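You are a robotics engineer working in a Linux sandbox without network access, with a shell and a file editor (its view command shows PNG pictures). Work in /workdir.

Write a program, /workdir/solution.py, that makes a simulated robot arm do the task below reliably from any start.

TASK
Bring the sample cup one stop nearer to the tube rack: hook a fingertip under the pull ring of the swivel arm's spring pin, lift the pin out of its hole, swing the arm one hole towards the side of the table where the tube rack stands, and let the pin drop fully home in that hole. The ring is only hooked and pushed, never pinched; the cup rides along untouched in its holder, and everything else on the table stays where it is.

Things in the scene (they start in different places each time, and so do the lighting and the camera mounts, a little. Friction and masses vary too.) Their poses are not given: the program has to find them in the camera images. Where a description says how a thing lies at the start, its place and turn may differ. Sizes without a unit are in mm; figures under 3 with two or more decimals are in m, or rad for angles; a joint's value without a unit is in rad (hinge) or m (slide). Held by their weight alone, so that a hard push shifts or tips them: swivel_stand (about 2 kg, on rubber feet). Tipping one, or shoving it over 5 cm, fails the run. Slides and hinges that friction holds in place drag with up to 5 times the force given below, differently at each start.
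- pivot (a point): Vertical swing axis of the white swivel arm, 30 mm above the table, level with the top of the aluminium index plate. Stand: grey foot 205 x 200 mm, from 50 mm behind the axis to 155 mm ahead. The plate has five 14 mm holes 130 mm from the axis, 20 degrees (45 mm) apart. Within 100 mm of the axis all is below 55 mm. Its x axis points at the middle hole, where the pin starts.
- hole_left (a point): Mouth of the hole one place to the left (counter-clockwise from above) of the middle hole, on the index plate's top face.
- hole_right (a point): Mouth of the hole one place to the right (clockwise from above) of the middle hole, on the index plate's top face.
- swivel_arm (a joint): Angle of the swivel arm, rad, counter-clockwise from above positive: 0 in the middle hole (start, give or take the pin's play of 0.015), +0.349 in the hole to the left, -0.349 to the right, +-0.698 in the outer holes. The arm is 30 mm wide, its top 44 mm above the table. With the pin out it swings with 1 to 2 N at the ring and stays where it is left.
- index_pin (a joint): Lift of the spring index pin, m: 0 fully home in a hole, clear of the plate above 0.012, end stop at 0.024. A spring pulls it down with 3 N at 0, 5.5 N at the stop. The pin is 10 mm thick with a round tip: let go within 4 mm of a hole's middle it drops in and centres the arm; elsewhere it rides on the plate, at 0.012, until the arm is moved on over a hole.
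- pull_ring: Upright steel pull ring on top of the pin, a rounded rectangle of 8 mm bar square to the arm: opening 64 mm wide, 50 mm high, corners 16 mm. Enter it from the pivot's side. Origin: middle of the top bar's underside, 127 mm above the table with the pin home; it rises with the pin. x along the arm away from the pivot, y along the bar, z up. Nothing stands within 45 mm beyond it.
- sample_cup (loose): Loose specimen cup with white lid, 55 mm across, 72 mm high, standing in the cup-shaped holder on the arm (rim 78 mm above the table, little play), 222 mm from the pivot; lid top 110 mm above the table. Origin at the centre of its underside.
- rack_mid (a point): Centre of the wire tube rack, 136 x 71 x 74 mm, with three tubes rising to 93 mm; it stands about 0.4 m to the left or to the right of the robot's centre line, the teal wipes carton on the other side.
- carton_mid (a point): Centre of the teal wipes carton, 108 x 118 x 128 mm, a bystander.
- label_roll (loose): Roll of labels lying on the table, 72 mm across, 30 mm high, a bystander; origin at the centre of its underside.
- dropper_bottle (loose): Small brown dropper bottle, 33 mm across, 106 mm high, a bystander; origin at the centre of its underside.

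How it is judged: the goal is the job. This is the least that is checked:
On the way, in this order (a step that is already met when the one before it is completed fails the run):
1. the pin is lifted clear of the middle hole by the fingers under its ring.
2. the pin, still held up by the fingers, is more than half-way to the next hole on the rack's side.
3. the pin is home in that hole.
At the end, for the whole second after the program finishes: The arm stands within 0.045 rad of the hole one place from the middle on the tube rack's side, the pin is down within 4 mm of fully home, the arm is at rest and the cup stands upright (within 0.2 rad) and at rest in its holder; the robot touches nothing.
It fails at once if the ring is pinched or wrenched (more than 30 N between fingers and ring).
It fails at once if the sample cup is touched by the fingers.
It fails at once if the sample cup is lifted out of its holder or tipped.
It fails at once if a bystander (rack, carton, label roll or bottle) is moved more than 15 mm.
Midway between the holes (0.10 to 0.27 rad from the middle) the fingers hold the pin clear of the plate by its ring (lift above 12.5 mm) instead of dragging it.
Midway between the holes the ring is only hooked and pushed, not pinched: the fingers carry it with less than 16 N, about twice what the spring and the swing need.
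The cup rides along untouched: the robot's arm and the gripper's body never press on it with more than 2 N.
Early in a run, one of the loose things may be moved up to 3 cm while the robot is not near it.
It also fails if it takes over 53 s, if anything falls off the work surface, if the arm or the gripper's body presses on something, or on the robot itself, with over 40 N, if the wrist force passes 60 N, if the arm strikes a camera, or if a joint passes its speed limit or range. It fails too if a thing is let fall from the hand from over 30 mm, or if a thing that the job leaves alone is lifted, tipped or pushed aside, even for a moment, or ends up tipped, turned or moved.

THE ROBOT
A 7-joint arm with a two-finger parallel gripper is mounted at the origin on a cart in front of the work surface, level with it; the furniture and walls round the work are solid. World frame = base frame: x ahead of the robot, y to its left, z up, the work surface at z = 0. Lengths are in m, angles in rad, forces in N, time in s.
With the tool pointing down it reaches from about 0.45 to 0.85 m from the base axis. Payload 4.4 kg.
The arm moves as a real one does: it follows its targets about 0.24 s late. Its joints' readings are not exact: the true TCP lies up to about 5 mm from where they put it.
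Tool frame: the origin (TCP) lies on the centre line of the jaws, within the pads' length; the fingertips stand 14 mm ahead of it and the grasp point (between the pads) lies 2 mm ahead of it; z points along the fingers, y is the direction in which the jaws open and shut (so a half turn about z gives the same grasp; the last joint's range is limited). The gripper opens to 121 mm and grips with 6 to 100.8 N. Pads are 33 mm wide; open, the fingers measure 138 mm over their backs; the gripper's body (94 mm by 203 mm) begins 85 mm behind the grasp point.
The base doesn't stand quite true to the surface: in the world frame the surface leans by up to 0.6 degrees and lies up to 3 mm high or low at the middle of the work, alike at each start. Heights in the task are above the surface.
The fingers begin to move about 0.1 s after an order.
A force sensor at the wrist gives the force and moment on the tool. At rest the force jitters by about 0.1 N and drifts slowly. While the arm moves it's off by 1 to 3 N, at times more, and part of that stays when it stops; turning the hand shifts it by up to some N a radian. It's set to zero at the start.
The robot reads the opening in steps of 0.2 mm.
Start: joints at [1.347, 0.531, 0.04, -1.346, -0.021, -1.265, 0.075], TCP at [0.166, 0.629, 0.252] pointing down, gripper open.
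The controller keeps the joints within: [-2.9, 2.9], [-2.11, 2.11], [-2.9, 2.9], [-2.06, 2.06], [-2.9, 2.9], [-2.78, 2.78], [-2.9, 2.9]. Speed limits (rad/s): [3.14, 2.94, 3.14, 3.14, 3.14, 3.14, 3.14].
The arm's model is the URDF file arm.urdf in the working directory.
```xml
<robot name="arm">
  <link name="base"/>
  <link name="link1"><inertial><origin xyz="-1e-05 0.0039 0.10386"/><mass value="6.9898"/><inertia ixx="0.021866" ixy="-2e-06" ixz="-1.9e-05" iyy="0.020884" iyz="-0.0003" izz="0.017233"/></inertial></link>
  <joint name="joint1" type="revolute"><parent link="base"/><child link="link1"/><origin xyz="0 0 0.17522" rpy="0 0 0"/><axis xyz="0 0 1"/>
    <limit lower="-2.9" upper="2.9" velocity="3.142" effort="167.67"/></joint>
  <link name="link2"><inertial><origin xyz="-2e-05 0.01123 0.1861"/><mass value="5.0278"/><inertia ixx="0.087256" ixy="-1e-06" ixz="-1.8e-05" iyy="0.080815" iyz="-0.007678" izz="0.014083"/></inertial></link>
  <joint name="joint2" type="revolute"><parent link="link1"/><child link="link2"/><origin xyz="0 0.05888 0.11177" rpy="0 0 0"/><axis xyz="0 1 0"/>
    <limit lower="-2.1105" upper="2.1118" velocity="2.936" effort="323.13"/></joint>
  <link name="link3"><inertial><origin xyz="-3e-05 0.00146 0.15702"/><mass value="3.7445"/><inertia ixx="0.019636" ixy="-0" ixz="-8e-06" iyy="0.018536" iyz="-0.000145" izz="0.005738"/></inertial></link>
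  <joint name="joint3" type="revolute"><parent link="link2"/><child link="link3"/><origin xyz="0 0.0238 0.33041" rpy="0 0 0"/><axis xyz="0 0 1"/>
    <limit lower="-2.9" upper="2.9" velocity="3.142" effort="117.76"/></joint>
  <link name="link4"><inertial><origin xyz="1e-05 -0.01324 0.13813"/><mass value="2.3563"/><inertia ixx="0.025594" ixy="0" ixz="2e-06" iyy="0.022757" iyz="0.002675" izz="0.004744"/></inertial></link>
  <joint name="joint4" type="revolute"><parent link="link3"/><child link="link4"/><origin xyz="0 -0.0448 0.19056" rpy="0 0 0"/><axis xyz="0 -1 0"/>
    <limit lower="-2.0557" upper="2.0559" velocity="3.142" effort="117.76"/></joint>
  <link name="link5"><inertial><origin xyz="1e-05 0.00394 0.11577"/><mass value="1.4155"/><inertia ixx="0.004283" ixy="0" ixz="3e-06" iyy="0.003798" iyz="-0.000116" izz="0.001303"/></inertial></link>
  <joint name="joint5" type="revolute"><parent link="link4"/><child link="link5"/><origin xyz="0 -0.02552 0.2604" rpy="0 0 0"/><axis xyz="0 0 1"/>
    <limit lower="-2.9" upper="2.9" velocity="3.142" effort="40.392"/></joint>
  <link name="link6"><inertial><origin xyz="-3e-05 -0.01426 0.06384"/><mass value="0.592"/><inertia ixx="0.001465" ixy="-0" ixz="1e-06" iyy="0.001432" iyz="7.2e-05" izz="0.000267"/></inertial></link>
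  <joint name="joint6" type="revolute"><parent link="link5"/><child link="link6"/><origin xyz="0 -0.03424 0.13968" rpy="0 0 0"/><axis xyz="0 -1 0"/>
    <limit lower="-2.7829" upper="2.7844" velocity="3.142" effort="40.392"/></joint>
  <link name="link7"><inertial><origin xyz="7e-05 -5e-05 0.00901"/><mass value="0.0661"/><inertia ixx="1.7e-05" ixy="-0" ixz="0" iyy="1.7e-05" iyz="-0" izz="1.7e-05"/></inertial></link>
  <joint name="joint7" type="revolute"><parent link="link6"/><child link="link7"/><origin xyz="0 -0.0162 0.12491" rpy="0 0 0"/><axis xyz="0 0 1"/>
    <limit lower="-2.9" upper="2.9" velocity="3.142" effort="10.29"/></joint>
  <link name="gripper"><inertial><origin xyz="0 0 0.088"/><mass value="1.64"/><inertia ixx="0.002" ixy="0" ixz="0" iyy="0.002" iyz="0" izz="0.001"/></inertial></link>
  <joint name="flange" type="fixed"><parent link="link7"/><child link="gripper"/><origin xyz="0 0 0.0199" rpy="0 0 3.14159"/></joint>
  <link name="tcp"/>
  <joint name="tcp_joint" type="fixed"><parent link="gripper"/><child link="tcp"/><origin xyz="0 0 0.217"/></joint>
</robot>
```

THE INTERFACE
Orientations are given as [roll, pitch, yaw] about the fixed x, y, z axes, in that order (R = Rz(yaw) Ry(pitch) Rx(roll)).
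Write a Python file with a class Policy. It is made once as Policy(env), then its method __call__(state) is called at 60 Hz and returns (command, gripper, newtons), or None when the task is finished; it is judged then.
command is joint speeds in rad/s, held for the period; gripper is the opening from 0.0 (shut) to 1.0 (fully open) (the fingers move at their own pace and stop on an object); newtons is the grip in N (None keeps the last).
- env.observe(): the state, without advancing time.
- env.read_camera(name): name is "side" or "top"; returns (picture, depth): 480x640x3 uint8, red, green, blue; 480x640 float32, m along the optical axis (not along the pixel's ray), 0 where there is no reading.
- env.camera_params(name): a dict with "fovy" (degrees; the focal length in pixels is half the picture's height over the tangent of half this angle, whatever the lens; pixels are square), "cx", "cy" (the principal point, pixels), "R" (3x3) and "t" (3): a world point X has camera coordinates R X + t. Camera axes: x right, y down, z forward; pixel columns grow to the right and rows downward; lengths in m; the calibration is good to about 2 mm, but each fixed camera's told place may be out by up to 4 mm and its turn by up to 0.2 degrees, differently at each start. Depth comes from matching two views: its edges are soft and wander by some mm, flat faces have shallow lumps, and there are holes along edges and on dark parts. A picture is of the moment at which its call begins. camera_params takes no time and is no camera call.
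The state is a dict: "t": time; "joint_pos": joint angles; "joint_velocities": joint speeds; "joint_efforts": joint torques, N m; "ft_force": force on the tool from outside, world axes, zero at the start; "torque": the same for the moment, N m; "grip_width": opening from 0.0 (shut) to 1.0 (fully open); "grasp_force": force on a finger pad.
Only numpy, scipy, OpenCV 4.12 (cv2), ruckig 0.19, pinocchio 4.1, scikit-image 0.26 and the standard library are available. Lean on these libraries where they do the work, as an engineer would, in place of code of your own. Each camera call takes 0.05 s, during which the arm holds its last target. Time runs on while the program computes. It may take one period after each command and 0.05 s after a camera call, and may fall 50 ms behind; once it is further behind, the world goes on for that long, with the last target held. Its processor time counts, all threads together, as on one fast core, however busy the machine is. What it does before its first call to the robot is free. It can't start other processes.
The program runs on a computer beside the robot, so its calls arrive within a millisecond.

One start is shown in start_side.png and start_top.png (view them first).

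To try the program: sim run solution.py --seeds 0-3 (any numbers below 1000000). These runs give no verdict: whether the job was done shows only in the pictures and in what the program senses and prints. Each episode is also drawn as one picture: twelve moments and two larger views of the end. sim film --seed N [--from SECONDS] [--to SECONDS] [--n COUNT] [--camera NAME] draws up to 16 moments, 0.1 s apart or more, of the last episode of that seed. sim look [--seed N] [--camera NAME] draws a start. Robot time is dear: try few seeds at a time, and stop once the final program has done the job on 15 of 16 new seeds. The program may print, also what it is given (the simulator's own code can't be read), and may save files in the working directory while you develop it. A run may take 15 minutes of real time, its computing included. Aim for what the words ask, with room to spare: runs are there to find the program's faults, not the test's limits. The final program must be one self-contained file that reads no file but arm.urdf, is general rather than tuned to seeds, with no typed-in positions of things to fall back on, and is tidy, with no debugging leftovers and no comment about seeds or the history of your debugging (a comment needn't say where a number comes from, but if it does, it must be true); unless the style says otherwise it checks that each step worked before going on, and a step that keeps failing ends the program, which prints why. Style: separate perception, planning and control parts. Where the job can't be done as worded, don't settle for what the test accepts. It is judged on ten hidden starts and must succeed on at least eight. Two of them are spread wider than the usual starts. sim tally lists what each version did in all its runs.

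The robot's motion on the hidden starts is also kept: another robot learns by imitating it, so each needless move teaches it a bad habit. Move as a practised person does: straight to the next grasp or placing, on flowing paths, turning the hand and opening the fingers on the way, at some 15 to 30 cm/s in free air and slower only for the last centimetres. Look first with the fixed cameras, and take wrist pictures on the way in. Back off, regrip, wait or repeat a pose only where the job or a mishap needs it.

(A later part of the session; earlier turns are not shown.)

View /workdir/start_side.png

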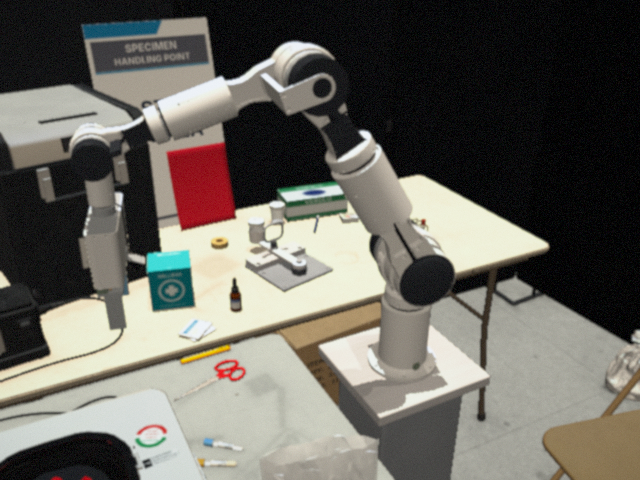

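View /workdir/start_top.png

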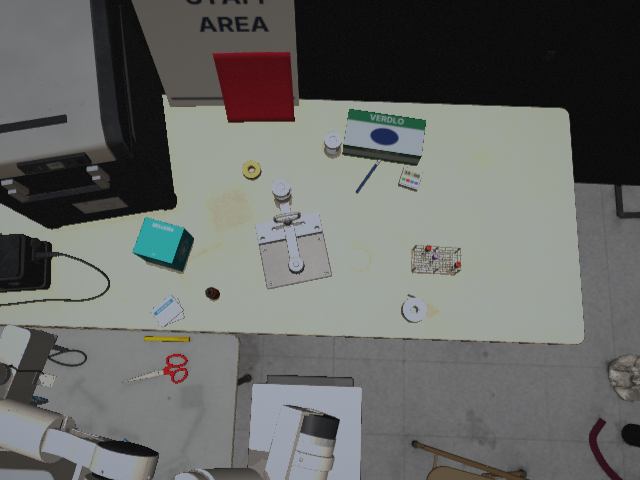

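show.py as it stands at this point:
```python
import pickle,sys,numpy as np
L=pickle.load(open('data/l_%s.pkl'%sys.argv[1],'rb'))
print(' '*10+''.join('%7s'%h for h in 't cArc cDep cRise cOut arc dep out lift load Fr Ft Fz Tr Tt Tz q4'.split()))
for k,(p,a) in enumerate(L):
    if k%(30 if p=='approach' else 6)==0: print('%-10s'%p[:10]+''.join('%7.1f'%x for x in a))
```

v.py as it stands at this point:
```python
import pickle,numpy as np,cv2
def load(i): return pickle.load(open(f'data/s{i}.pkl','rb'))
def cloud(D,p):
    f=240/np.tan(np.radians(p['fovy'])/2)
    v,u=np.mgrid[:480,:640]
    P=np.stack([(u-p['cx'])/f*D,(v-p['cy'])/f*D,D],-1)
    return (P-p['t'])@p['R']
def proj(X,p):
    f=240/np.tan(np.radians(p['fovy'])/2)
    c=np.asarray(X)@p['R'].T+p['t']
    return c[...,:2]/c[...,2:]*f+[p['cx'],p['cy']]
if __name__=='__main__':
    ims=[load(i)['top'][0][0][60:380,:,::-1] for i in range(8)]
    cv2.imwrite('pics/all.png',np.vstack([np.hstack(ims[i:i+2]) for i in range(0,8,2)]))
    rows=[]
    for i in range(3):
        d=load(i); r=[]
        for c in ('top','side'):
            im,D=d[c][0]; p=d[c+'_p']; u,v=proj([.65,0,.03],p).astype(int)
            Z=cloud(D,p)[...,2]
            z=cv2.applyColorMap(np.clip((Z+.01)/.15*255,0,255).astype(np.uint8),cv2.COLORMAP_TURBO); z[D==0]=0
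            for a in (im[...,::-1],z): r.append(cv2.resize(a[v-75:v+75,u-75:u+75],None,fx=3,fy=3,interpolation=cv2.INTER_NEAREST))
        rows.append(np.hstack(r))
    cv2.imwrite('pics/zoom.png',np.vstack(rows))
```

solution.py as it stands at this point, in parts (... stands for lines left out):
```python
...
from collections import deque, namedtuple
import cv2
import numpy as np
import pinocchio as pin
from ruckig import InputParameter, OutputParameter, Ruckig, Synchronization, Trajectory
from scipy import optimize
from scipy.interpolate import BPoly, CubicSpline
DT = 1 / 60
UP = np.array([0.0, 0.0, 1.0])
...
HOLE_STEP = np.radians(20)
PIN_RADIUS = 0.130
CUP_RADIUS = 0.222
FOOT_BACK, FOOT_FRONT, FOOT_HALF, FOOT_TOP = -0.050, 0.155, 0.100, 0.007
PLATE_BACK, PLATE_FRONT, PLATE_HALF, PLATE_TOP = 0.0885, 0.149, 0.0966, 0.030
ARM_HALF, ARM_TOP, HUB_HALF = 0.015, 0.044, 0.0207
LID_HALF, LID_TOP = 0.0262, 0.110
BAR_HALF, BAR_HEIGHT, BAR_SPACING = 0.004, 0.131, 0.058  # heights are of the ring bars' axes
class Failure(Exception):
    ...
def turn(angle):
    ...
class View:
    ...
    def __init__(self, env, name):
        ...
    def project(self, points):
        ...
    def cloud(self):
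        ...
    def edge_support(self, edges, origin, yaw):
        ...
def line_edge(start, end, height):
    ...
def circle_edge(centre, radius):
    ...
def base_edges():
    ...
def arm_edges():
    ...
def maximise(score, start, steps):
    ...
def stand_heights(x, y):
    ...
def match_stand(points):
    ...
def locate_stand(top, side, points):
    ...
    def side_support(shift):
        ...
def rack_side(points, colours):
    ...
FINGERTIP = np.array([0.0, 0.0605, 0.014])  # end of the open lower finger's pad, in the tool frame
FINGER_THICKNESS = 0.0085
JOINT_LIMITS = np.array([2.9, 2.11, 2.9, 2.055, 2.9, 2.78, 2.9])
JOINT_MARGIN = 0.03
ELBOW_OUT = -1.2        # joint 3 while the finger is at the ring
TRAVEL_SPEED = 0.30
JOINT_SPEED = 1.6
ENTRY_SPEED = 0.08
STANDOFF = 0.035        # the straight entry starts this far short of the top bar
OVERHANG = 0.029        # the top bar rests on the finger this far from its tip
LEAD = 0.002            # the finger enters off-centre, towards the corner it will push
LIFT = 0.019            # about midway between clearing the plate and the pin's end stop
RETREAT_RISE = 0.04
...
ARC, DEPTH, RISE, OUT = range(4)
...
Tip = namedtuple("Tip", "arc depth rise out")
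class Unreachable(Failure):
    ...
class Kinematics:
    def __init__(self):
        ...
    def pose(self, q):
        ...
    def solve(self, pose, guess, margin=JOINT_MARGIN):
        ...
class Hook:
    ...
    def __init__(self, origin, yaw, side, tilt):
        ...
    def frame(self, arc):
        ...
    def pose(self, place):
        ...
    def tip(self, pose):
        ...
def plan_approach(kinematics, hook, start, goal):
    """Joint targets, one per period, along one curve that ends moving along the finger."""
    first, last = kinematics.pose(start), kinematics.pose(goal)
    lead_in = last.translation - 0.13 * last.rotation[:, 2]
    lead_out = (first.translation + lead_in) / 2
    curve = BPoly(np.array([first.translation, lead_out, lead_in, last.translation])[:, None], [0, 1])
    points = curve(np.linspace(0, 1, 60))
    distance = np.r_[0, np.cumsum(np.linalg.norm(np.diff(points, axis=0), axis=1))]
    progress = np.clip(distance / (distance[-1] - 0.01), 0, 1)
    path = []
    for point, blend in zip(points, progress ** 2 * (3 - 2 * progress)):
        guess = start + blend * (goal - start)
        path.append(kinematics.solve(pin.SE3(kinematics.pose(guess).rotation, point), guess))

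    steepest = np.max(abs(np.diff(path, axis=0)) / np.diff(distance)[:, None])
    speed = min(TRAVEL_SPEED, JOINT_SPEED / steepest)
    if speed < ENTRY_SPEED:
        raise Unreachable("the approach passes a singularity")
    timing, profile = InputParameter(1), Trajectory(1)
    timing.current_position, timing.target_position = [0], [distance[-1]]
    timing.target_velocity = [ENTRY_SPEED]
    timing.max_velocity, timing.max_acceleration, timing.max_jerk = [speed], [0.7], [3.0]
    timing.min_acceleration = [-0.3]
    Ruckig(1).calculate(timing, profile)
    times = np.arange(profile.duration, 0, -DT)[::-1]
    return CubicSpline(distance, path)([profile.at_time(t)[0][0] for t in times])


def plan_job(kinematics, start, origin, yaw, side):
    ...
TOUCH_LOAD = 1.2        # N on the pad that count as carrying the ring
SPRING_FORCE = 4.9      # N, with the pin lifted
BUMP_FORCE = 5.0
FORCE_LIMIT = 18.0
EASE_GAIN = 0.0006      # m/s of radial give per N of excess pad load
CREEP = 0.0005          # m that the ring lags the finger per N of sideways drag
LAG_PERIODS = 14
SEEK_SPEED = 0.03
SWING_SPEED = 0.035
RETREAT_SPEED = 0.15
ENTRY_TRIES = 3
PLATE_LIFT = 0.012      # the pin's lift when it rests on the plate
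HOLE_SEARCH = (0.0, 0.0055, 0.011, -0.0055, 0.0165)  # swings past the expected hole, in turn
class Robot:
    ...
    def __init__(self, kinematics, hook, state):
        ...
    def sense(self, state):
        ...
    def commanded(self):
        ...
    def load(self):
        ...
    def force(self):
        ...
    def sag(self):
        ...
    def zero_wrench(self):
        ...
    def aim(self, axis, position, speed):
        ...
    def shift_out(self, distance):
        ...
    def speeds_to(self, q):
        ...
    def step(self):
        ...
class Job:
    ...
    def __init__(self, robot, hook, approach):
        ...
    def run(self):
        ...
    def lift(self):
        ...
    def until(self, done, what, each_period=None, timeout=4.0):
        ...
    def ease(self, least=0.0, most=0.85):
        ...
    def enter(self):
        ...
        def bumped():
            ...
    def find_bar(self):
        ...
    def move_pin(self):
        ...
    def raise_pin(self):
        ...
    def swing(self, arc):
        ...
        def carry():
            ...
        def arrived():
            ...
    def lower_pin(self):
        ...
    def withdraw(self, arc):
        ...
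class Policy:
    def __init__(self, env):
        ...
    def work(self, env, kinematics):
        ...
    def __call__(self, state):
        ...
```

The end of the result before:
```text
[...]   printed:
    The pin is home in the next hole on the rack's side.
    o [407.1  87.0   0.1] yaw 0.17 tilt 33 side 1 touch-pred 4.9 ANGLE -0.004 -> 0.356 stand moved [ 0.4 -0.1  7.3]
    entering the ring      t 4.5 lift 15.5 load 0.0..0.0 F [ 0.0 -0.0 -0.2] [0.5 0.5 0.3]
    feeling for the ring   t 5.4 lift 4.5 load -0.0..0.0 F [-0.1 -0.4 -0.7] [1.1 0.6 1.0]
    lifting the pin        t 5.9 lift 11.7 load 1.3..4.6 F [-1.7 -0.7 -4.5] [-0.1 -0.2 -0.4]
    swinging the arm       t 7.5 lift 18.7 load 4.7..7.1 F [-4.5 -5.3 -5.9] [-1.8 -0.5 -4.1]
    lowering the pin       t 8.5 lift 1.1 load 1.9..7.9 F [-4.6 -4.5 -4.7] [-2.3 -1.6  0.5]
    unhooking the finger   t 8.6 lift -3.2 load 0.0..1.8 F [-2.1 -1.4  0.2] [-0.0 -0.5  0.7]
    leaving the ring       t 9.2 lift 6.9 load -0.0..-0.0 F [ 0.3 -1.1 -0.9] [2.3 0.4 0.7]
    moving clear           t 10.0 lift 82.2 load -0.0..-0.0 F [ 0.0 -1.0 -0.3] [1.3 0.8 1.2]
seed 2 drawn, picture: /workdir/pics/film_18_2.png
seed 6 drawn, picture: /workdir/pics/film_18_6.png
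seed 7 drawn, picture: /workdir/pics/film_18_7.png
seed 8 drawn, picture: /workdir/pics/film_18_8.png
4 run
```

```bash
cd /workdir; python3 show.py 444 | tail -44; python3 - <<'E'
s=open('solution.py').read()
a="""    lead_in = last.translation - 0.13 * last.rotation[:, 2]
    lead_out = (first.translation + lead_in) / 2
"""
assert a in s
s=s.replace(a,"""    lead_in = last.translation - 0.11 * last.rotation[:, 2]
    lead_out = (first.translation + lead_in) / 2 * [1.3, 1.3, 1]  # bowed away from the base
""")
open('solution.py','w').write(s)
E
cat > t3.py <<'E'
from solution import *
from v import load,cloud
from scipy.spatial import cKDTree
d=load(0); P=np.vstack([cloud(d[c][0][1],d[c+'_p'])[d[c][0][1]>0] for c in('top','side')]); P=P[(P[:,0]>.42)&(P[:,2]>.16)&(P[:,2]<1.2)]; tree=cKDTree(P)
K=Kinematics(); q0=np.array([1.347,0.531,0.04,-1.346,-0.021,-1.265,0.075])
box=np.array([[x,y,z] for x in(-.06,.06) for y in(-.102,.102) for z in(-.083,-.2)]+[[0,.069,.014],[0,-.069,.014]])
for x in(.37,.40,.45,.53):
 for y in(-.16,-.03,.16):
  for yaw in(-.45,0,.45):
    try: h,A=plan_job(K,q0,np.array([x,y,0]),yaw,1)
    except Failure as f: print(x,y,yaw,'FAIL'); continue
    T=[K.pose(q) for q in A]; B=np.array([box@t.rotation.T+t.translation for t in T]); p=np.array([t.translation for t in T]); far=np.linalg.norm(p-p[-1],axis=1)>.12
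    print(x,y,yaw,'tilt %2.0f T %.1f vmax %.2f zmin %.3f q4 min %.2f end %.2f clear %.3f len/straight %.2f'%(np.degrees(np.arcsin(h.sin)),len(A)/60,abs(np.diff(A,axis=0)).max()*60,B[far,:,2].min(),A[:,3].min(),A[-1,3],tree.query(B.reshape(-1,3))[0].min(),np.linalg.norm(np.diff(p,axis=0),axis=1).sum()/np.linalg.norm(p[0]-p[-1])))
E
python3 t3.py
```

```text
lifting th    5.9    0.0   40.9   27.9    0.0   -0.4   23.4   -0.5    7.1    3.6   -1.3   -1.2   -3.8   -2.9   15.9   -1.1 -187.3
lifting th    6.0    0.0   40.9   30.9    0.0   -0.3   21.0   -0.5   10.1    4.1   -1.7   -1.6   -4.3   -3.8   17.1   -1.4 -187.0
swinging t    6.1    0.0   40.9   32.5    0.0   -0.3   18.5   -0.5   13.1    4.7   -2.0   -2.1   -4.7   -4.5   18.2   -1.6 -186.8
swinging t    6.2    0.8   40.9   32.6    0.1   -0.3   16.3   -0.4   15.8    5.3   -2.4   -2.4   -5.1   -5.6   19.6   -2.2 -186.5
swinging t    6.3    3.1   40.9   32.6    0.2   -0.2   14.8   -0.4   17.6    5.9   -3.2   -2.7   -4.9   -7.5   21.3   -2.9 -186.4
swinging t    6.4    6.4   40.9   32.6    0.2   -0.0   14.2   -0.3   18.4    6.9   -4.3   -3.6   -4.6   -9.6   23.4   -4.0 -186.3
swinging t    6.5    9.9   40.9   32.6    0.2    1.5   13.9   -0.5   18.7    6.0   -3.8   -4.9   -4.8  -10.5   21.3   -4.4 -186.3
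swinging t    6.6   13.4   40.9   32.6    0.3    4.5   13.7   -0.6   18.8    6.1   -3.5   -4.8   -4.9  -10.3   21.6   -4.0 -186.2
swinging t    6.7   16.9   40.9   32.6    0.3    7.6   13.6   -0.6   18.9    6.2   -3.0   -5.1   -4.5  -10.4   21.9   -4.1 -186.2
swinging t    6.8   20.4   40.9   32.6    0.3   10.9   13.6   -0.7   18.9    6.4   -3.6   -5.4   -5.0  -10.3   22.6   -4.2 -186.2
swinging t    6.9   23.9   40.9   32.6    0.3   14.2   13.6   -0.8   18.8    6.6   -4.1   -5.9   -4.9  -10.3   23.1   -4.1 -186.2
swinging t    7.0   27.4   40.9   32.6    0.3   17.7   13.6   -0.9   18.8    6.9   -4.5   -5.5   -5.0  -10.2   23.9   -4.4 -186.2
swinging t    7.1   30.9   40.9   32.6    0.3   21.1   13.5   -0.9   18.8    7.2   -5.4   -5.2   -4.4  -10.1   24.7   -4.2 -186.2
swinging t    7.2   34.4   40.9   32.6    0.3   24.6   13.5   -1.0   18.7    7.4   -5.6   -4.8   -4.8  -10.3   25.2   -4.2 -186.2
swinging t    7.3   37.9   40.9   32.6    0.3   28.0   13.5   -1.0   18.7    7.7   -5.6   -5.0   -4.7  -10.0   25.8   -4.2 -186.2
swinging t    7.4   41.4   40.9   32.6    0.3   31.5   13.5   -1.1   18.7    7.8   -5.1   -4.6   -4.7  -10.1   26.3   -4.3 -186.2
swinging t    7.5   44.9   40.9   32.6    0.3   34.9   13.5   -1.2   18.6    8.0   -5.9   -4.7   -5.3   -9.9   26.7   -4.2 -186.2
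swinging t    7.6   47.6   40.9   32.6    0.2   38.4   13.5   -1.3   18.6    8.1   -6.2   -4.9   -5.2   -9.8   27.1   -4.4 -186.2
swinging t    7.7   48.9   40.9   32.6    0.2   41.7   13.4   -1.3   18.6    8.2   -5.7   -4.3   -5.0   -9.4   27.3   -4.1 -186.2
lowering t    7.8   49.0   40.9   31.9   -0.3   44.3   13.4   -1.4   18.6    8.3   -5.8   -4.0   -5.5   -9.0   27.7   -4.1 -186.2
lowering t    7.9   49.0   40.9   29.2   -0.8   46.0   13.5   -1.3   18.6    8.9   -6.2   -4.2   -5.3   -8.9   29.6   -4.0 -186.2
lowering t    8.0   49.0   40.9   26.2   -1.0   47.1   13.8   -0.9   18.5    8.3   -7.0   -4.1   -4.9   -8.7   27.3   -3.9 -186.3
lowering t    8.1   49.0   40.9   23.2   -1.2   47.6   15.1   -0.9   17.0    7.9   -6.5   -4.3   -4.3   -8.7   26.8   -4.0 -186.5
lowering t    8.2   49.0   40.9   20.2   -1.3   47.8   17.0   -0.9   14.6    7.2   -6.0   -4.0   -4.6   -8.7   25.2   -4.0 -186.8
lowering t    8.3   49.0   40.9   17.2   -1.4   47.9   19.2   -0.9   11.9    6.7   -5.4   -4.3   -4.6   -8.9   24.0   -3.9 -187.1
lowering t    8.4   49.0   40.9   14.2   -1.5   48.0   21.6   -1.0    9.0    6.2   -4.7   -4.7   -4.4   -9.0   22.9   -3.8 -187.4
lowering t    8.5   49.0   40.9   11.2   -1.5   48.0   24.0   -1.0    6.1    5.8   -4.4   -4.0   -4.2   -8.9   22.3   -3.7 -187.7
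lowering t    8.6   49.0   40.9    8.2   -1.6   48.0   26.4   -0.9    3.2    5.6   -4.2   -4.0   -3.5   -9.0   21.5   -3.8 -188.0
unhooking     8.7   49.0   40.9    5.1   -1.6   48.1   28.9   -0.8    0.3    3.5   -3.9   -3.8   -2.5   -3.4   16.7   -2.2 -188.2
unhooking     8.8   48.4   40.9    1.7   -1.6   49.5   31.7    0.5   -2.1    0.7   -1.9   -1.4   -0.3   -0.9   10.6   -0.1 -188.4
leaving th    8.9   46.9   38.9    0.1   -1.6   49.7   34.4    0.6   -5.4   -0.0    0.3   -0.1    0.0   -0.2    9.5   -0.1 -188.7
leaving th    9.0   45.6   29.6    0.0   -1.6   48.9   36.6   -0.7   -8.8    0.0    0.6   -0.2   -0.3   -0.4    9.6   -0.2 -189.1
leaving th    9.1   45.4   14.9    0.0   -1.6   47.3   35.6   -3.0   -9.3    0.0    1.0    0.5   -0.7   -0.4    9.6   -0.2 -189.5
leaving th    9.2   45.4   -0.1    0.0   -1.6   45.4   28.8   -8.0   -4.4    0.0    1.4   -0.2   -1.7   -0.6    9.9   -0.3 -190.1
leaving th    9.3   45.4  -15.1    0.0   -1.6   45.2   17.2  -14.2    5.4    0.0    1.4   -0.4   -1.9   -0.4    9.8   -0.3 -190.7
moving cle    9.4   45.4  -28.4    0.7   -1.0   45.4    3.7  -21.2   16.9   -0.0    0.8   -0.4   -1.4   -0.4    9.5   -0.2 -191.4
moving cle    9.5   45.4  -34.6    4.7   -0.0   45.7  -10.4  -28.8   28.9    0.0   -0.1   -0.1   -0.5   -0.4    9.8   -0.4 -191.9
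moving cle    9.6   45.4  -35.0   12.7    0.0   46.1  -23.2  -34.8   40.2    0.0   -0.2   -0.2   -0.3   -0.2    9.7   -0.1 -192.2
moving cle    9.7   45.4  -35.0   23.2    0.0   46.3  -33.5  -39.3   49.6    0.0    0.1    1.0    0.2   -0.3   10.0   -0.3 -192.1
moving cle    9.8   45.4  -35.0   32.6    0.0   46.1  -42.4  -41.7   58.7    0.0   -0.0    0.3   -0.3   -0.3    9.7   -0.3 -191.5
moving cle    9.9   45.4  -35.0   38.2    0.0   46.0  -50.9  -42.6   68.4    0.0    0.3   -0.0   -0.5   -0.4    9.6   -0.3 -190.6
moving cle   10.0   45.4  -35.0   40.0    0.0   46.0  -58.3  -42.8   77.2   -0.0    0.8   -0.3    0.2   -0.4    9.3   -0.1 -189.6
moving cle   10.1   45.4  -35.0   40.0    0.0   46.0  -63.6  -42.7   83.6   -0.0    0.6    0.1    0.3   -0.4    9.4   -0.2 -188.9
moving cle   10.2   45.4  -35.0   40.0    0.0   45.8  -66.2  -42.6   86.8   -0.0    0.2    0.2   -0.1   -0.4    9.5   -0.2 -188.5
0.37 -0.16 -0.45 tilt 27 T 3.8 vmax 1.31 zmin 0.210 q4 min -2.01 end -1.90 clear 0.007 len/straight 1.02
0.37 -0.16 0 tilt 31 T 3.6 vmax 1.16 zmin 0.208 q4 min -2.02 end -1.96 clear 0.006 len/straight 1.03
0.37 -0.16 0.45 tilt 36 T 3.4 vmax 0.72 zmin 0.204 q4 min -2.02 end -2.00 clear 0.023 len/straight 1.04
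0.37 -0.03 -0.45 tilt 26 T 4.0 vmax 1.16 zmin 0.214 q4 min -2.00 end -1.97 clear 0.032 len/straight 1.03
0.37 -0.03 0 tilt 28 T 3.6 vmax 1.20 zmin 0.214 q4 min -2.01 end -1.99 clear 0.052 len/straight 1.04
0.37 -0.03 0.45 tilt 31 T 3.0 vmax 0.96 zmin 0.214 q4 min -2.02 end -2.02 clear 0.048 len/straight 1.05
0.37 0.16 -0.45 tilt 33 T 3.6 vmax 1.39 zmin 0.210 q4 min -2.02 end -2.01 clear 0.055 len/straight 1.04
0.37 0.16 0 tilt 33 T 3.7 vmax 1.32 zmin 0.213 q4 min -2.01 end -2.00 clear 0.062 len/straight 1.05
0.37 0.16 0.45 tilt 34 T 2.9 vmax 1.14 zmin 0.215 q4 min -2.02 end -2.02 clear 0.051 len/straight 1.07
0.4 -0.16 -0.45 tilt 30 T 3.8 vmax 1.33 zmin 0.207 q4 min -2.00 end -1.89 clear 0.012 len/straight 1.02
0.4 -0.16 0 tilt 35 T 3.6 vmax 1.11 zmin 0.202 q4 min -2.02 end -1.96 clear 0.010 len/straight 1.03
0.4 -0.16 0.45 tilt 40 T 3.4 vmax 0.71 zmin 0.198 q4 min -2.02 end -1.99 clear 0.031 len/straight 1.03
0.4 -0.03 -0.45 tilt 30 T 4.1 vmax 1.29 zmin 0.209 q4 min -2.01 end -1.96 clear 0.035 len/straight 1.03
0.4 -0.03 0 tilt 32 T 3.4 vmax 1.26 zmin 0.209 q4 min -2.02 end -1.99 clear 0.035 len/straight 1.03
0.4 -0.03 0.45 tilt 34 T 3.1 vmax 0.84 zmin 0.210 q4 min -2.01 end -2.00 clear 0.041 len/straight 1.04
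0.4 0.16 -0.45 tilt 38 T 3.9 vmax 1.32 zmin 0.203 q4 min -2.02 end -2.01 clear 0.057 len/straight 1.04
0.4 0.16 0 tilt 37 T 3.8 vmax 1.47 zmin 0.206 q4 min -2.02 end -2.00 clear 0.056 len/straight 1.05
0.4 0.16 0.45 tilt 37 T 2.7 vmax 1.11 zmin 0.210 q4 min -2.02 end -2.01 clear 0.046 len/straight 1.06
0.45 -0.16 -0.45 tilt 36 T 3.9 vmax 1.42 zmin 0.198 q4 min -2.01 end -1.89 clear 0.006 len/straight 1.02
0.45 -0.16 0 tilt 40 T 3.7 vmax 1.02 zmin 0.194 q4 min -2.02 end -1.95 clear 0.023 len/straight 1.02
0.45 -0.16 0.45 tilt 46 T 3.5 vmax 0.74 zmin 0.188 q4 min -2.02 end -1.96 clear 0.020 len/straight 1.03
0.45 -0.03 -0.45 tilt 36 T 4.0 vmax 1.45 zmin 0.200 q4 min -2.01 end -1.94 clear 0.031 len/straight 1.03
0.45 -0.03 0 tilt 38 T 3.3 vmax 1.25 zmin 0.200 q4 min -2.02 end -1.99 clear 0.038 len/straight 1.03
0.45 -0.03 0.45 tilt 40 T 3.1 vmax 0.85 zmin 0.200 q4 min -2.01 end -1.99 clear 0.052 len/straight 1.04
0.45 0.16 -0.45 tilt 45 T 4.3 vmax 1.31 zmin 0.191 q4 min -2.01 end -1.98 clear 0.061 len/straight 1.03
0.45 0.16 0 tilt 43 T 3.7 vmax 1.56 zmin 0.196 q4 min -2.01 end -2.00 clear 0.046 len/straight 1.04
0.45 0.16 0.45 tilt 42 T 2.7 vmax 1.19 zmin 0.201 q4 min -2.01 end -2.00 clear 0.038 len/straight 1.06
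0.53 -0.16 -0.45 tilt 46 T 3.9 vmax 1.45 zmin 0.181 q4 min -2.02 end -1.90 clear 0.021 len/straight 1.02
0.53 -0.16 0 tilt 48 T 3.8 vmax 1.03 zmin 0.181 q4 min -2.01 end -1.92 clear 0.020 len/straight 1.02
0.53 -0.16 0.45 tilt 50 T 3.6 vmax 0.78 zmin 0.180 q4 min -1.93 end -1.85 clear 0.023 len/straight 1.03
0.53 -0.03 -0.45 tilt 46 T 4.1 vmax 1.59 zmin 0.184 q4 min -2.02 end -1.92 clear 0.049 len/straight 1.02
0.53 -0.03 0 tilt 46 T 3.5 vmax 1.26 zmin 0.186 q4 min -2.01 end -1.96 clear 0.040 len/straight 1.02
0.53 -0.03 0.45 tilt 50 T 3.3 vmax 0.98 zmin 0.182 q4 min -2.02 end -1.97 clear 0.014 len/straight 1.03
0.53 0.16 -0.45 tilt 50 T 4.0 vmax 1.36 zmin 0.181 q4 min -1.90 end -1.86 clear 0.048 len/straight 1.03
0.53 0.16 0 tilt 50 T 3.3 vmax 1.60 zmin 0.182 q4 min -1.98 end -1.96 clear 0.036 len/straight 1.03
0.53 0.16 0.45 tilt 50 T 2.8 vmax 1.41 zmin 0.186 q4 min -2.01 end -1.98 clear 0.032 len/straight 1.04
```

```bash
cd /workdir; cat > t4.py <<'E'
exec(open('t3.py').read().split('for x in(.37')[0])
for c in('top','side'):
    P=cloud(d[c][0][1],d[c+'_p'])[d[c][0][1]>0]; P=P[(P[:,0]>.42)&(P[:,2]>.16)&(P[:,2]<1.2)]; t=cKDTree(P); n=t.query_ball_point(P,.025,return_length=True)
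    for name,Q in(('all',P),('dense',P[n>25])):
      t=cKDTree(Q)
      for o in([.45,-.16,-.45],[.53,.16,.45],[.53,.16,-.45]):
        h,A=plan_job(K,q0,np.array([*o[:2],0]),o[2],1); B=np.array([box@K.pose(q).rotation.T+K.pose(q).translation for q in A]).reshape(-1,3)
        J=[]
        for q in A: K.pose(q); J+=[K.data.oMi[k].translation.copy() for k in(4,5,6)]
        dd,i=t.query(B); k=i[dd.argmin()]; print(c,name,o,dd.min().round(3),Q[k].round(2),'neighbours',t.query_ball_point(Q[k],.025,return_length=True),'arm axis',t.query(J)[0].min().round(2))
E
python3 t4.py
```

```text
top all [0.45, -0.16, -0.45] 0.209 [0.62 0.5  0.41] neighbours 133 arm axis 0.33
top all [0.53, 0.16, 0.45] 0.085 [0.61 0.5  0.36] neighbours 98 arm axis 0.17
top all [0.53, 0.16, -0.45] 0.092 [0.61 0.5  0.36] neighbours 98 arm axis 0.29
top dense [0.45, -0.16, -0.45] 0.209 [0.62 0.5  0.41] neighbours 133 arm axis 0.33
top dense [0.53, 0.16, 0.45] 0.085 [0.61 0.5  0.36] neighbours 98 arm axis 0.17
top dense [0.53, 0.16, -0.45] 0.092 [0.61 0.5  0.36] neighbours 98 arm axis 0.29
side all [0.45, -0.16, -0.45] 0.006 [ 0.49 -0.15  0.18] neighbours 4 arm axis 0.04
side all [0.53, 0.16, 0.45] 0.032 [0.42 0.55 0.28] neighbours 3 arm axis 0.02
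side all [0.53, 0.16, -0.45] 0.048 [0.43 0.55 0.27] neighbours 3 arm axis 0.11
side dense [0.45, -0.16, -0.45] 0.19 [0.58 0.52 0.35] neighbours 29 arm axis 0.34
side dense [0.53, 0.16, 0.45] 0.072 [0.58 0.52 0.35] neighbours 29 arm axis 0.19
side dense [0.53, 0.16, -0.45] 0.077 [0.58 0.52 0.35] neighbours 29 arm axis 0.29
```

```bash
cd /workdir; python3 - <<'E'
s=open('solution.py').read()
a="""    lead_out = (first.translation + lead_in) / 2 * [1.3, 1.3, 1]  # bowed away from the base
"""
s=s.replace(a,"""    lead_out = (first.translation + lead_in) / 2
    lead_out[:2] *= np.linalg.norm(first.translation[:2]) / np.linalg.norm(lead_out[:2])  # round the base
""")
open('solution.py','w').write(s)
E
sed -i 's/tree=cKDTree(P)/P=P[cKDTree(P).query_ball_point(P,.025,return_length=True)>25]; tree=cKDTree(P)/' t3.py; python3 t3.py
python3 mk.py dev.py 0,6,0; sim run dev.py --seeds 7 | grep -v drawn; python3 mk.py dev.py 0,-6,0; sim run dev.py --seeds 7| grep -v drawn; python3 mk.py dev.py 0,0,0 27; sim run dev.py --seeds 4,9| grep -v drawn
```

```text
0.37 -0.16 -0.45 tilt 30 T 4.0 vmax 1.22 zmin 0.205 q4 min -2.01 end -1.95 clear 0.155 len/straight 1.05
0.37 -0.16 0 tilt 33 T 3.7 vmax 0.96 zmin 0.204 q4 min -2.02 end -1.99 clear 0.149 len/straight 1.05
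0.37 -0.16 0.45 tilt 37 T 3.5 vmax 0.67 zmin 0.201 q4 min -2.02 end -2.01 clear 0.137 len/straight 1.06
0.37 -0.03 -0.45 tilt 28 T 4.5 vmax 1.21 zmin 0.210 q4 min -2.02 end -2.00 clear 0.155 len/straight 1.05
0.37 -0.03 0 tilt 29 T 3.8 vmax 1.15 zmin 0.212 q4 min -2.01 end -2.00 clear 0.153 len/straight 1.05
0.37 -0.03 0.45 tilt 31 T 3.1 vmax 0.90 zmin 0.213 q4 min -2.02 end -2.02 clear 0.149 len/straight 1.06
0.37 0.16 -0.45 tilt 33 T 3.6 vmax 1.38 zmin 0.210 q4 min -2.02 end -2.01 clear 0.137 len/straight 1.05
0.37 0.16 0 tilt 33 T 3.7 vmax 1.32 zmin 0.213 q4 min -2.01 end -2.00 clear 0.138 len/straight 1.05
0.37 0.16 0.45 tilt 34 T 2.9 vmax 1.18 zmin 0.215 q4 min -2.02 end -2.02 clear 0.145 len/straight 1.06
0.4 -0.16 -0.45 tilt 34 T 3.9 vmax 1.35 zmin 0.201 q4 min -2.02 end -1.96 clear 0.152 len/straight 1.05
0.4 -0.16 0 tilt 36 T 3.7 vmax 0.92 zmin 0.200 q4 min -2.01 end -1.98 clear 0.146 len/straight 1.05
0.4 -0.16 0.45 tilt 41 T 3.5 vmax 0.72 zmin 0.195 q4 min -2.02 end -2.00 clear 0.128 len/straight 1.06
0.4 -0.03 -0.45 tilt 31 T 4.4 vmax 1.20 zmin 0.207 q4 min -2.01 end -1.98 clear 0.149 len/straight 1.05
0.4 -0.03 0 tilt 33 T 3.5 vmax 1.17 zmin 0.206 q4 min -2.02 end -2.01 clear 0.149 len/straight 1.05
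0.4 -0.03 0.45 tilt 35 T 3.1 vmax 0.78 zmin 0.208 q4 min -2.02 end -2.02 clear 0.140 len/straight 1.06
0.4 0.16 -0.45 tilt 38 T 3.9 vmax 1.31 zmin 0.203 q4 min -2.02 end -2.01 clear 0.130 len/straight 1.04
0.4 0.16 0 tilt 37 T 3.8 vmax 1.48 zmin 0.206 q4 min -2.02 end -2.00 clear 0.133 len/straight 1.05
0.4 0.16 0.45 tilt 37 T 2.7 vmax 1.15 zmin 0.210 q4 min -2.02 end -2.01 clear 0.135 len/straight 1.06
0.45 -0.16 -0.45 tilt 39 T 3.9 vmax 1.38 zmin 0.193 q4 min -2.02 end -1.94 clear 0.149 len/straight 1.04
0.45 -0.16 0 tilt 41 T 3.7 vmax 0.92 zmin 0.192 q4 min -2.01 end -1.97 clear 0.136 len/straight 1.04
0.45 -0.16 0.45 tilt 47 T 3.5 vmax 0.79 zmin 0.185 q4 min -2.02 end -1.97 clear 0.118 len/straight 1.05
0.45 -0.03 -0.45 tilt 37 T 4.3 vmax 1.37 zmin 0.198 q4 min -2.01 end -1.96 clear 0.141 len/straight 1.04
0.45 -0.03 0 tilt 38 T 3.4 vmax 1.14 zmin 0.199 q4 min -2.01 end -1.99 clear 0.141 len/straight 1.04
0.45 -0.03 0.45 tilt 41 T 3.2 vmax 0.82 zmin 0.198 q4 min -2.02 end -2.01 clear 0.125 len/straight 1.05
0.45 0.16 -0.45 tilt 45 T 4.3 vmax 1.32 zmin 0.191 q4 min -2.01 end -1.98 clear 0.118 len/straight 1.03
0.45 0.16 0 tilt 43 T 3.8 vmax 1.58 zmin 0.196 q4 min -2.02 end -2.00 clear 0.125 len/straight 1.04
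0.45 0.16 0.45 tilt 42 T 2.6 vmax 1.20 zmin 0.201 q4 min -2.01 end -2.00 clear 0.120 len/straight 1.05
0.53 -0.16 -0.45 tilt 48 T 4.0 vmax 1.41 zmin 0.178 q4 min -2.02 end -1.94 clear 0.139 len/straight 1.03
0.53 -0.16 0 tilt 49 T 3.8 vmax 1.00 zmin 0.179 q4 min -2.02 end -1.94 clear 0.123 len/straight 1.03
0.53 -0.16 0.45 tilt 50 T 3.7 vmax 0.80 zmin 0.180 q4 min -1.92 end -1.85 clear 0.106 len/straight 1.04
0.53 -0.03 -0.45 tilt 47 T 4.1 vmax 1.59 zmin 0.182 q4 min -2.02 end -1.94 clear 0.132 len/straight 1.03
0.53 -0.03 0 tilt 46 T 3.5 vmax 1.23 zmin 0.186 q4 min -2.00 end -1.96 clear 0.125 len/straight 1.03
0.53 -0.03 0.45 tilt 50 T 3.3 vmax 0.96 zmin 0.182 q4 min -2.02 end -1.97 clear 0.102 len/straight 1.04
0.53 0.16 -0.45 tilt 50 T 3.9 vmax 1.41 zmin 0.181 q4 min -1.91 end -1.86 clear 0.095 len/straight 1.02
0.53 0.16 0 tilt 50 T 3.4 vmax 1.60 zmin 0.182 q4 min -1.99 end -1.96 clear 0.106 len/straight 1.02
0.53 0.16 0.45 tilt 50 T 2.8 vmax 1.46 zmin 0.185 q4 min -2.01 end -1.98 clear 0.094 len/straight 1.03
seed 7: ran (13.64 s, 0.12 s of it while the program computed)
  peaks (forces smoothed over 0.04 s; joint_speed as a share of its limit): {'wrist_N': 10.48, 'joint_speed': 0.4}
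  printed:
    The pin is home in the next hole on the rack's side.
    o [443.8  10.8  -0.6] yaw -0.16 tilt 38 side 1 touch-pred -2.6 ANGLE -0.004 -> 0.348 stand moved [0.1 0.1 3.2]
    entering the ring      t 4.7 lift 12.7 load -0.0..-0.0 F [-1.4 -0.2 -0.1] [0.0 0.3 0.3]
    feeling for the ring   t 5.5 lift -2.7 load 0.0..1.1 F [-1.5 -0.5 -0.6] [-0.5  0.4  0.6]
    lifting the pin        t 5.9 lift 11.5 load 2.1..4.2 F [-2.3 -2.0 -4.4] [-0.6 -0.0 -1.0]
    swinging the arm       t 7.5 lift 18.7 load 4.3..9.7 F [-8.0 -7.0 -5.2] [-2.3 -2.0 -4.0]
    lowering the pin       t 8.5 lift 1.1 load 5.7..9.1 F [-6.9 -6.0 -5.1] [-3.8 -4.5 -3.4]
    unhooking the finger   t 8.7 lift -3.3 load 1.9..5.6 F [-3.9 -4.4 -3.2] [-3.0 -2.4  1.9]
    leaving the ring       t 9.2 lift 4.9 load -0.1..1.5 F [-2.6 -2.2 -1.3] [0.2 0.5 1.9]
    moving clear           t 10.1 lift 85.0 load 0.0..0.0 F [-1.9 -0.2 -1.4] [0.3 1.2 0.7]
1 run
seed 7: ran (13.56 s, 0.12 s of it while the program computed)
  peaks (forces smoothed over 0.04 s; joint_speed as a share of its limit): {'wrist_N': 7.8, 'joint_speed': 0.38}
  printed:
    The pin is home in the next hole on the rack's side.
    o [443.8  10.8  -0.6] yaw -0.16 tilt 37 side 1 touch-pred -0.5 ANGLE -0.004 -> 0.348 stand moved [-0.4 -0.2  4.3]
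    entering the ring      t 4.6 lift 13.4 load -0.0..-0.0 F [-0.7 -0.1 -0.2] [0.7 0.3 0.1]
    feeling for the ring   t 5.4 lift -0.9 load -0.0..-0.0 F [-0.8 -0.6 -0.6] [0.0 0.3 0.4]
    lifting the pin        t 5.8 lift 11.6 load 1.3..4.5 F [-2.5 -1.4 -4.7] [ 0.0  0.1 -0.8]
    swinging the arm       t 7.5 lift 18.8 load 4.6..6.8 F [-4.6 -5.5 -5.2] [-2.3 -1.4 -4.2]
    lowering the pin       t 8.4 lift 1.1 load 4.7..7.0 F [-4.9 -4.5 -5.3] [-2.6 -3.5 -3.6]
    unhooking the finger   t 8.6 lift -2.7 load -0.1..3.5 F [-3.7 -3.3 -3.2] [-0.9  0.3  0.4]
    leaving the ring       t 9.1 lift 5.4 load 0.0..0.0 F [-0.6 -0.1 -1.1] [0.7 0.6 0.5]
    moving clear           t 10.0 lift 84.0 load -0.0..-0.0 F [-1.0 -0.1 -1.5] [1.0 1.2 0.6]
1 run
seed 4: ran (13.6 s, 0.12 s of it while the program computed)
  peaks (forces smoothed over 0.04 s; joint_speed as a share of its limit): {'wrist_N': 10.49, 'joint_speed': 0.36}
  printed:
    The pin is home in the next hole on the rack's side.
    o [493.2  99.3  -0.8] yaw -0.25 tilt 27 side 1 touch-pred 13.8 ANGLE 0.004 -> 0.352 stand moved [0.3 0.5 2.1]
    entering the ring      t 4.2 lift 18.2 load 0.0..0.0 F [-0.1 -0.4 -0.8] [0.4 0.0 0.0]
    feeling for the ring   t 5.5 lift 13.3 load -0.0..0.5 F [-0.1 -0.8 -1.1] [0.9 0.7 0.7]
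    lifting the pin        t 5.9 lift 11.8 load 1.6..4.7 F [-2.5 -1.1 -4.2] [ 0.2  0.3 -0.6]
    swinging the arm       t 7.6 lift 18.2 load 4.8..9.3 F [-7.4 -3.2 -5.2] [-2.7 -1.0 -4.2]
    lowering the pin       t 8.6 lift 1.4 load 4.4..10.4 F [-7.6 -4.4 -4.7] [-5.2 -1.9  2.7]
    unhooking the finger   t 8.7 lift -3.8 load 0.4..4.4 F [-5.2 -4.4  0.5] [-1.1 -1.0  0.8]
    leaving the ring       t 9.3 lift 7.8 load -0.0..0.1 F [-0.7 -0.8 -0.6] [1.4 0.2 0.6]
    moving clear           t 10.1 lift 77.6 load 0.0..0.0 F [ 0.1 -0.9  0.0] [1.6 0.3 1.3]
seed 9: ran (13.22 s, 0.13 s of it while the program computed)
  peaks (forces smoothed over 0.04 s; joint_speed as a share of its limit): {'wrist_N': 8.01, 'joint_speed': 0.22}
  printed:
    The pin is home in the next hole on the rack's side.
    o [431.9 -23.4  -1.8] yaw 0.17 tilt 27 side -1 touch-pred -6.2 ANGLE 0.004 -> -0.356 stand moved [-0.2  0.0 -4.3]
    entering the ring      t 4.2 lift 18.0 load 0.0..0.0 F [-0.3 -0.1 -0.2] [0.1 0.2 0.6]
    feeling for the ring   t 4.9 lift -5.9 load 0.0..0.2 F [-0.4 -0.8 -0.4] [0.1 0.6 0.6]
    lifting the pin        t 5.3 lift 11.8 load 1.4..5.4 F [-3.4 -1.5 -4.4] [-0.1  0.1 -0.2]
    swinging the arm       t 7.0 lift 19.5 load 5.5..7.5 F [-6.1 -1.9 -5.4] [-3.5  3.1 -4.2]
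    lowering the pin       t 8.0 lift 1.3 load 1.9..7.2 F [-5.8  1.0 -5.4] [-2.2  2.1 -3.0]
    unhooking the finger   t 8.2 lift -4.6 load -0.1..0.8 F [-2.1 -0.7 -2.5] [0.1 1.3 0.3]
    leaving the ring       t 8.7 lift 7.7 load 0.0..0.0 F [-0.5 -0.9 -0.9] [0.4 0.1 0.2]
    moving clear           t 9.7 lift 97.6 load -0.0..-0.0 F [-1.2 -1.2 -0.6] [0.4 0.2 0.6]
2 run
```

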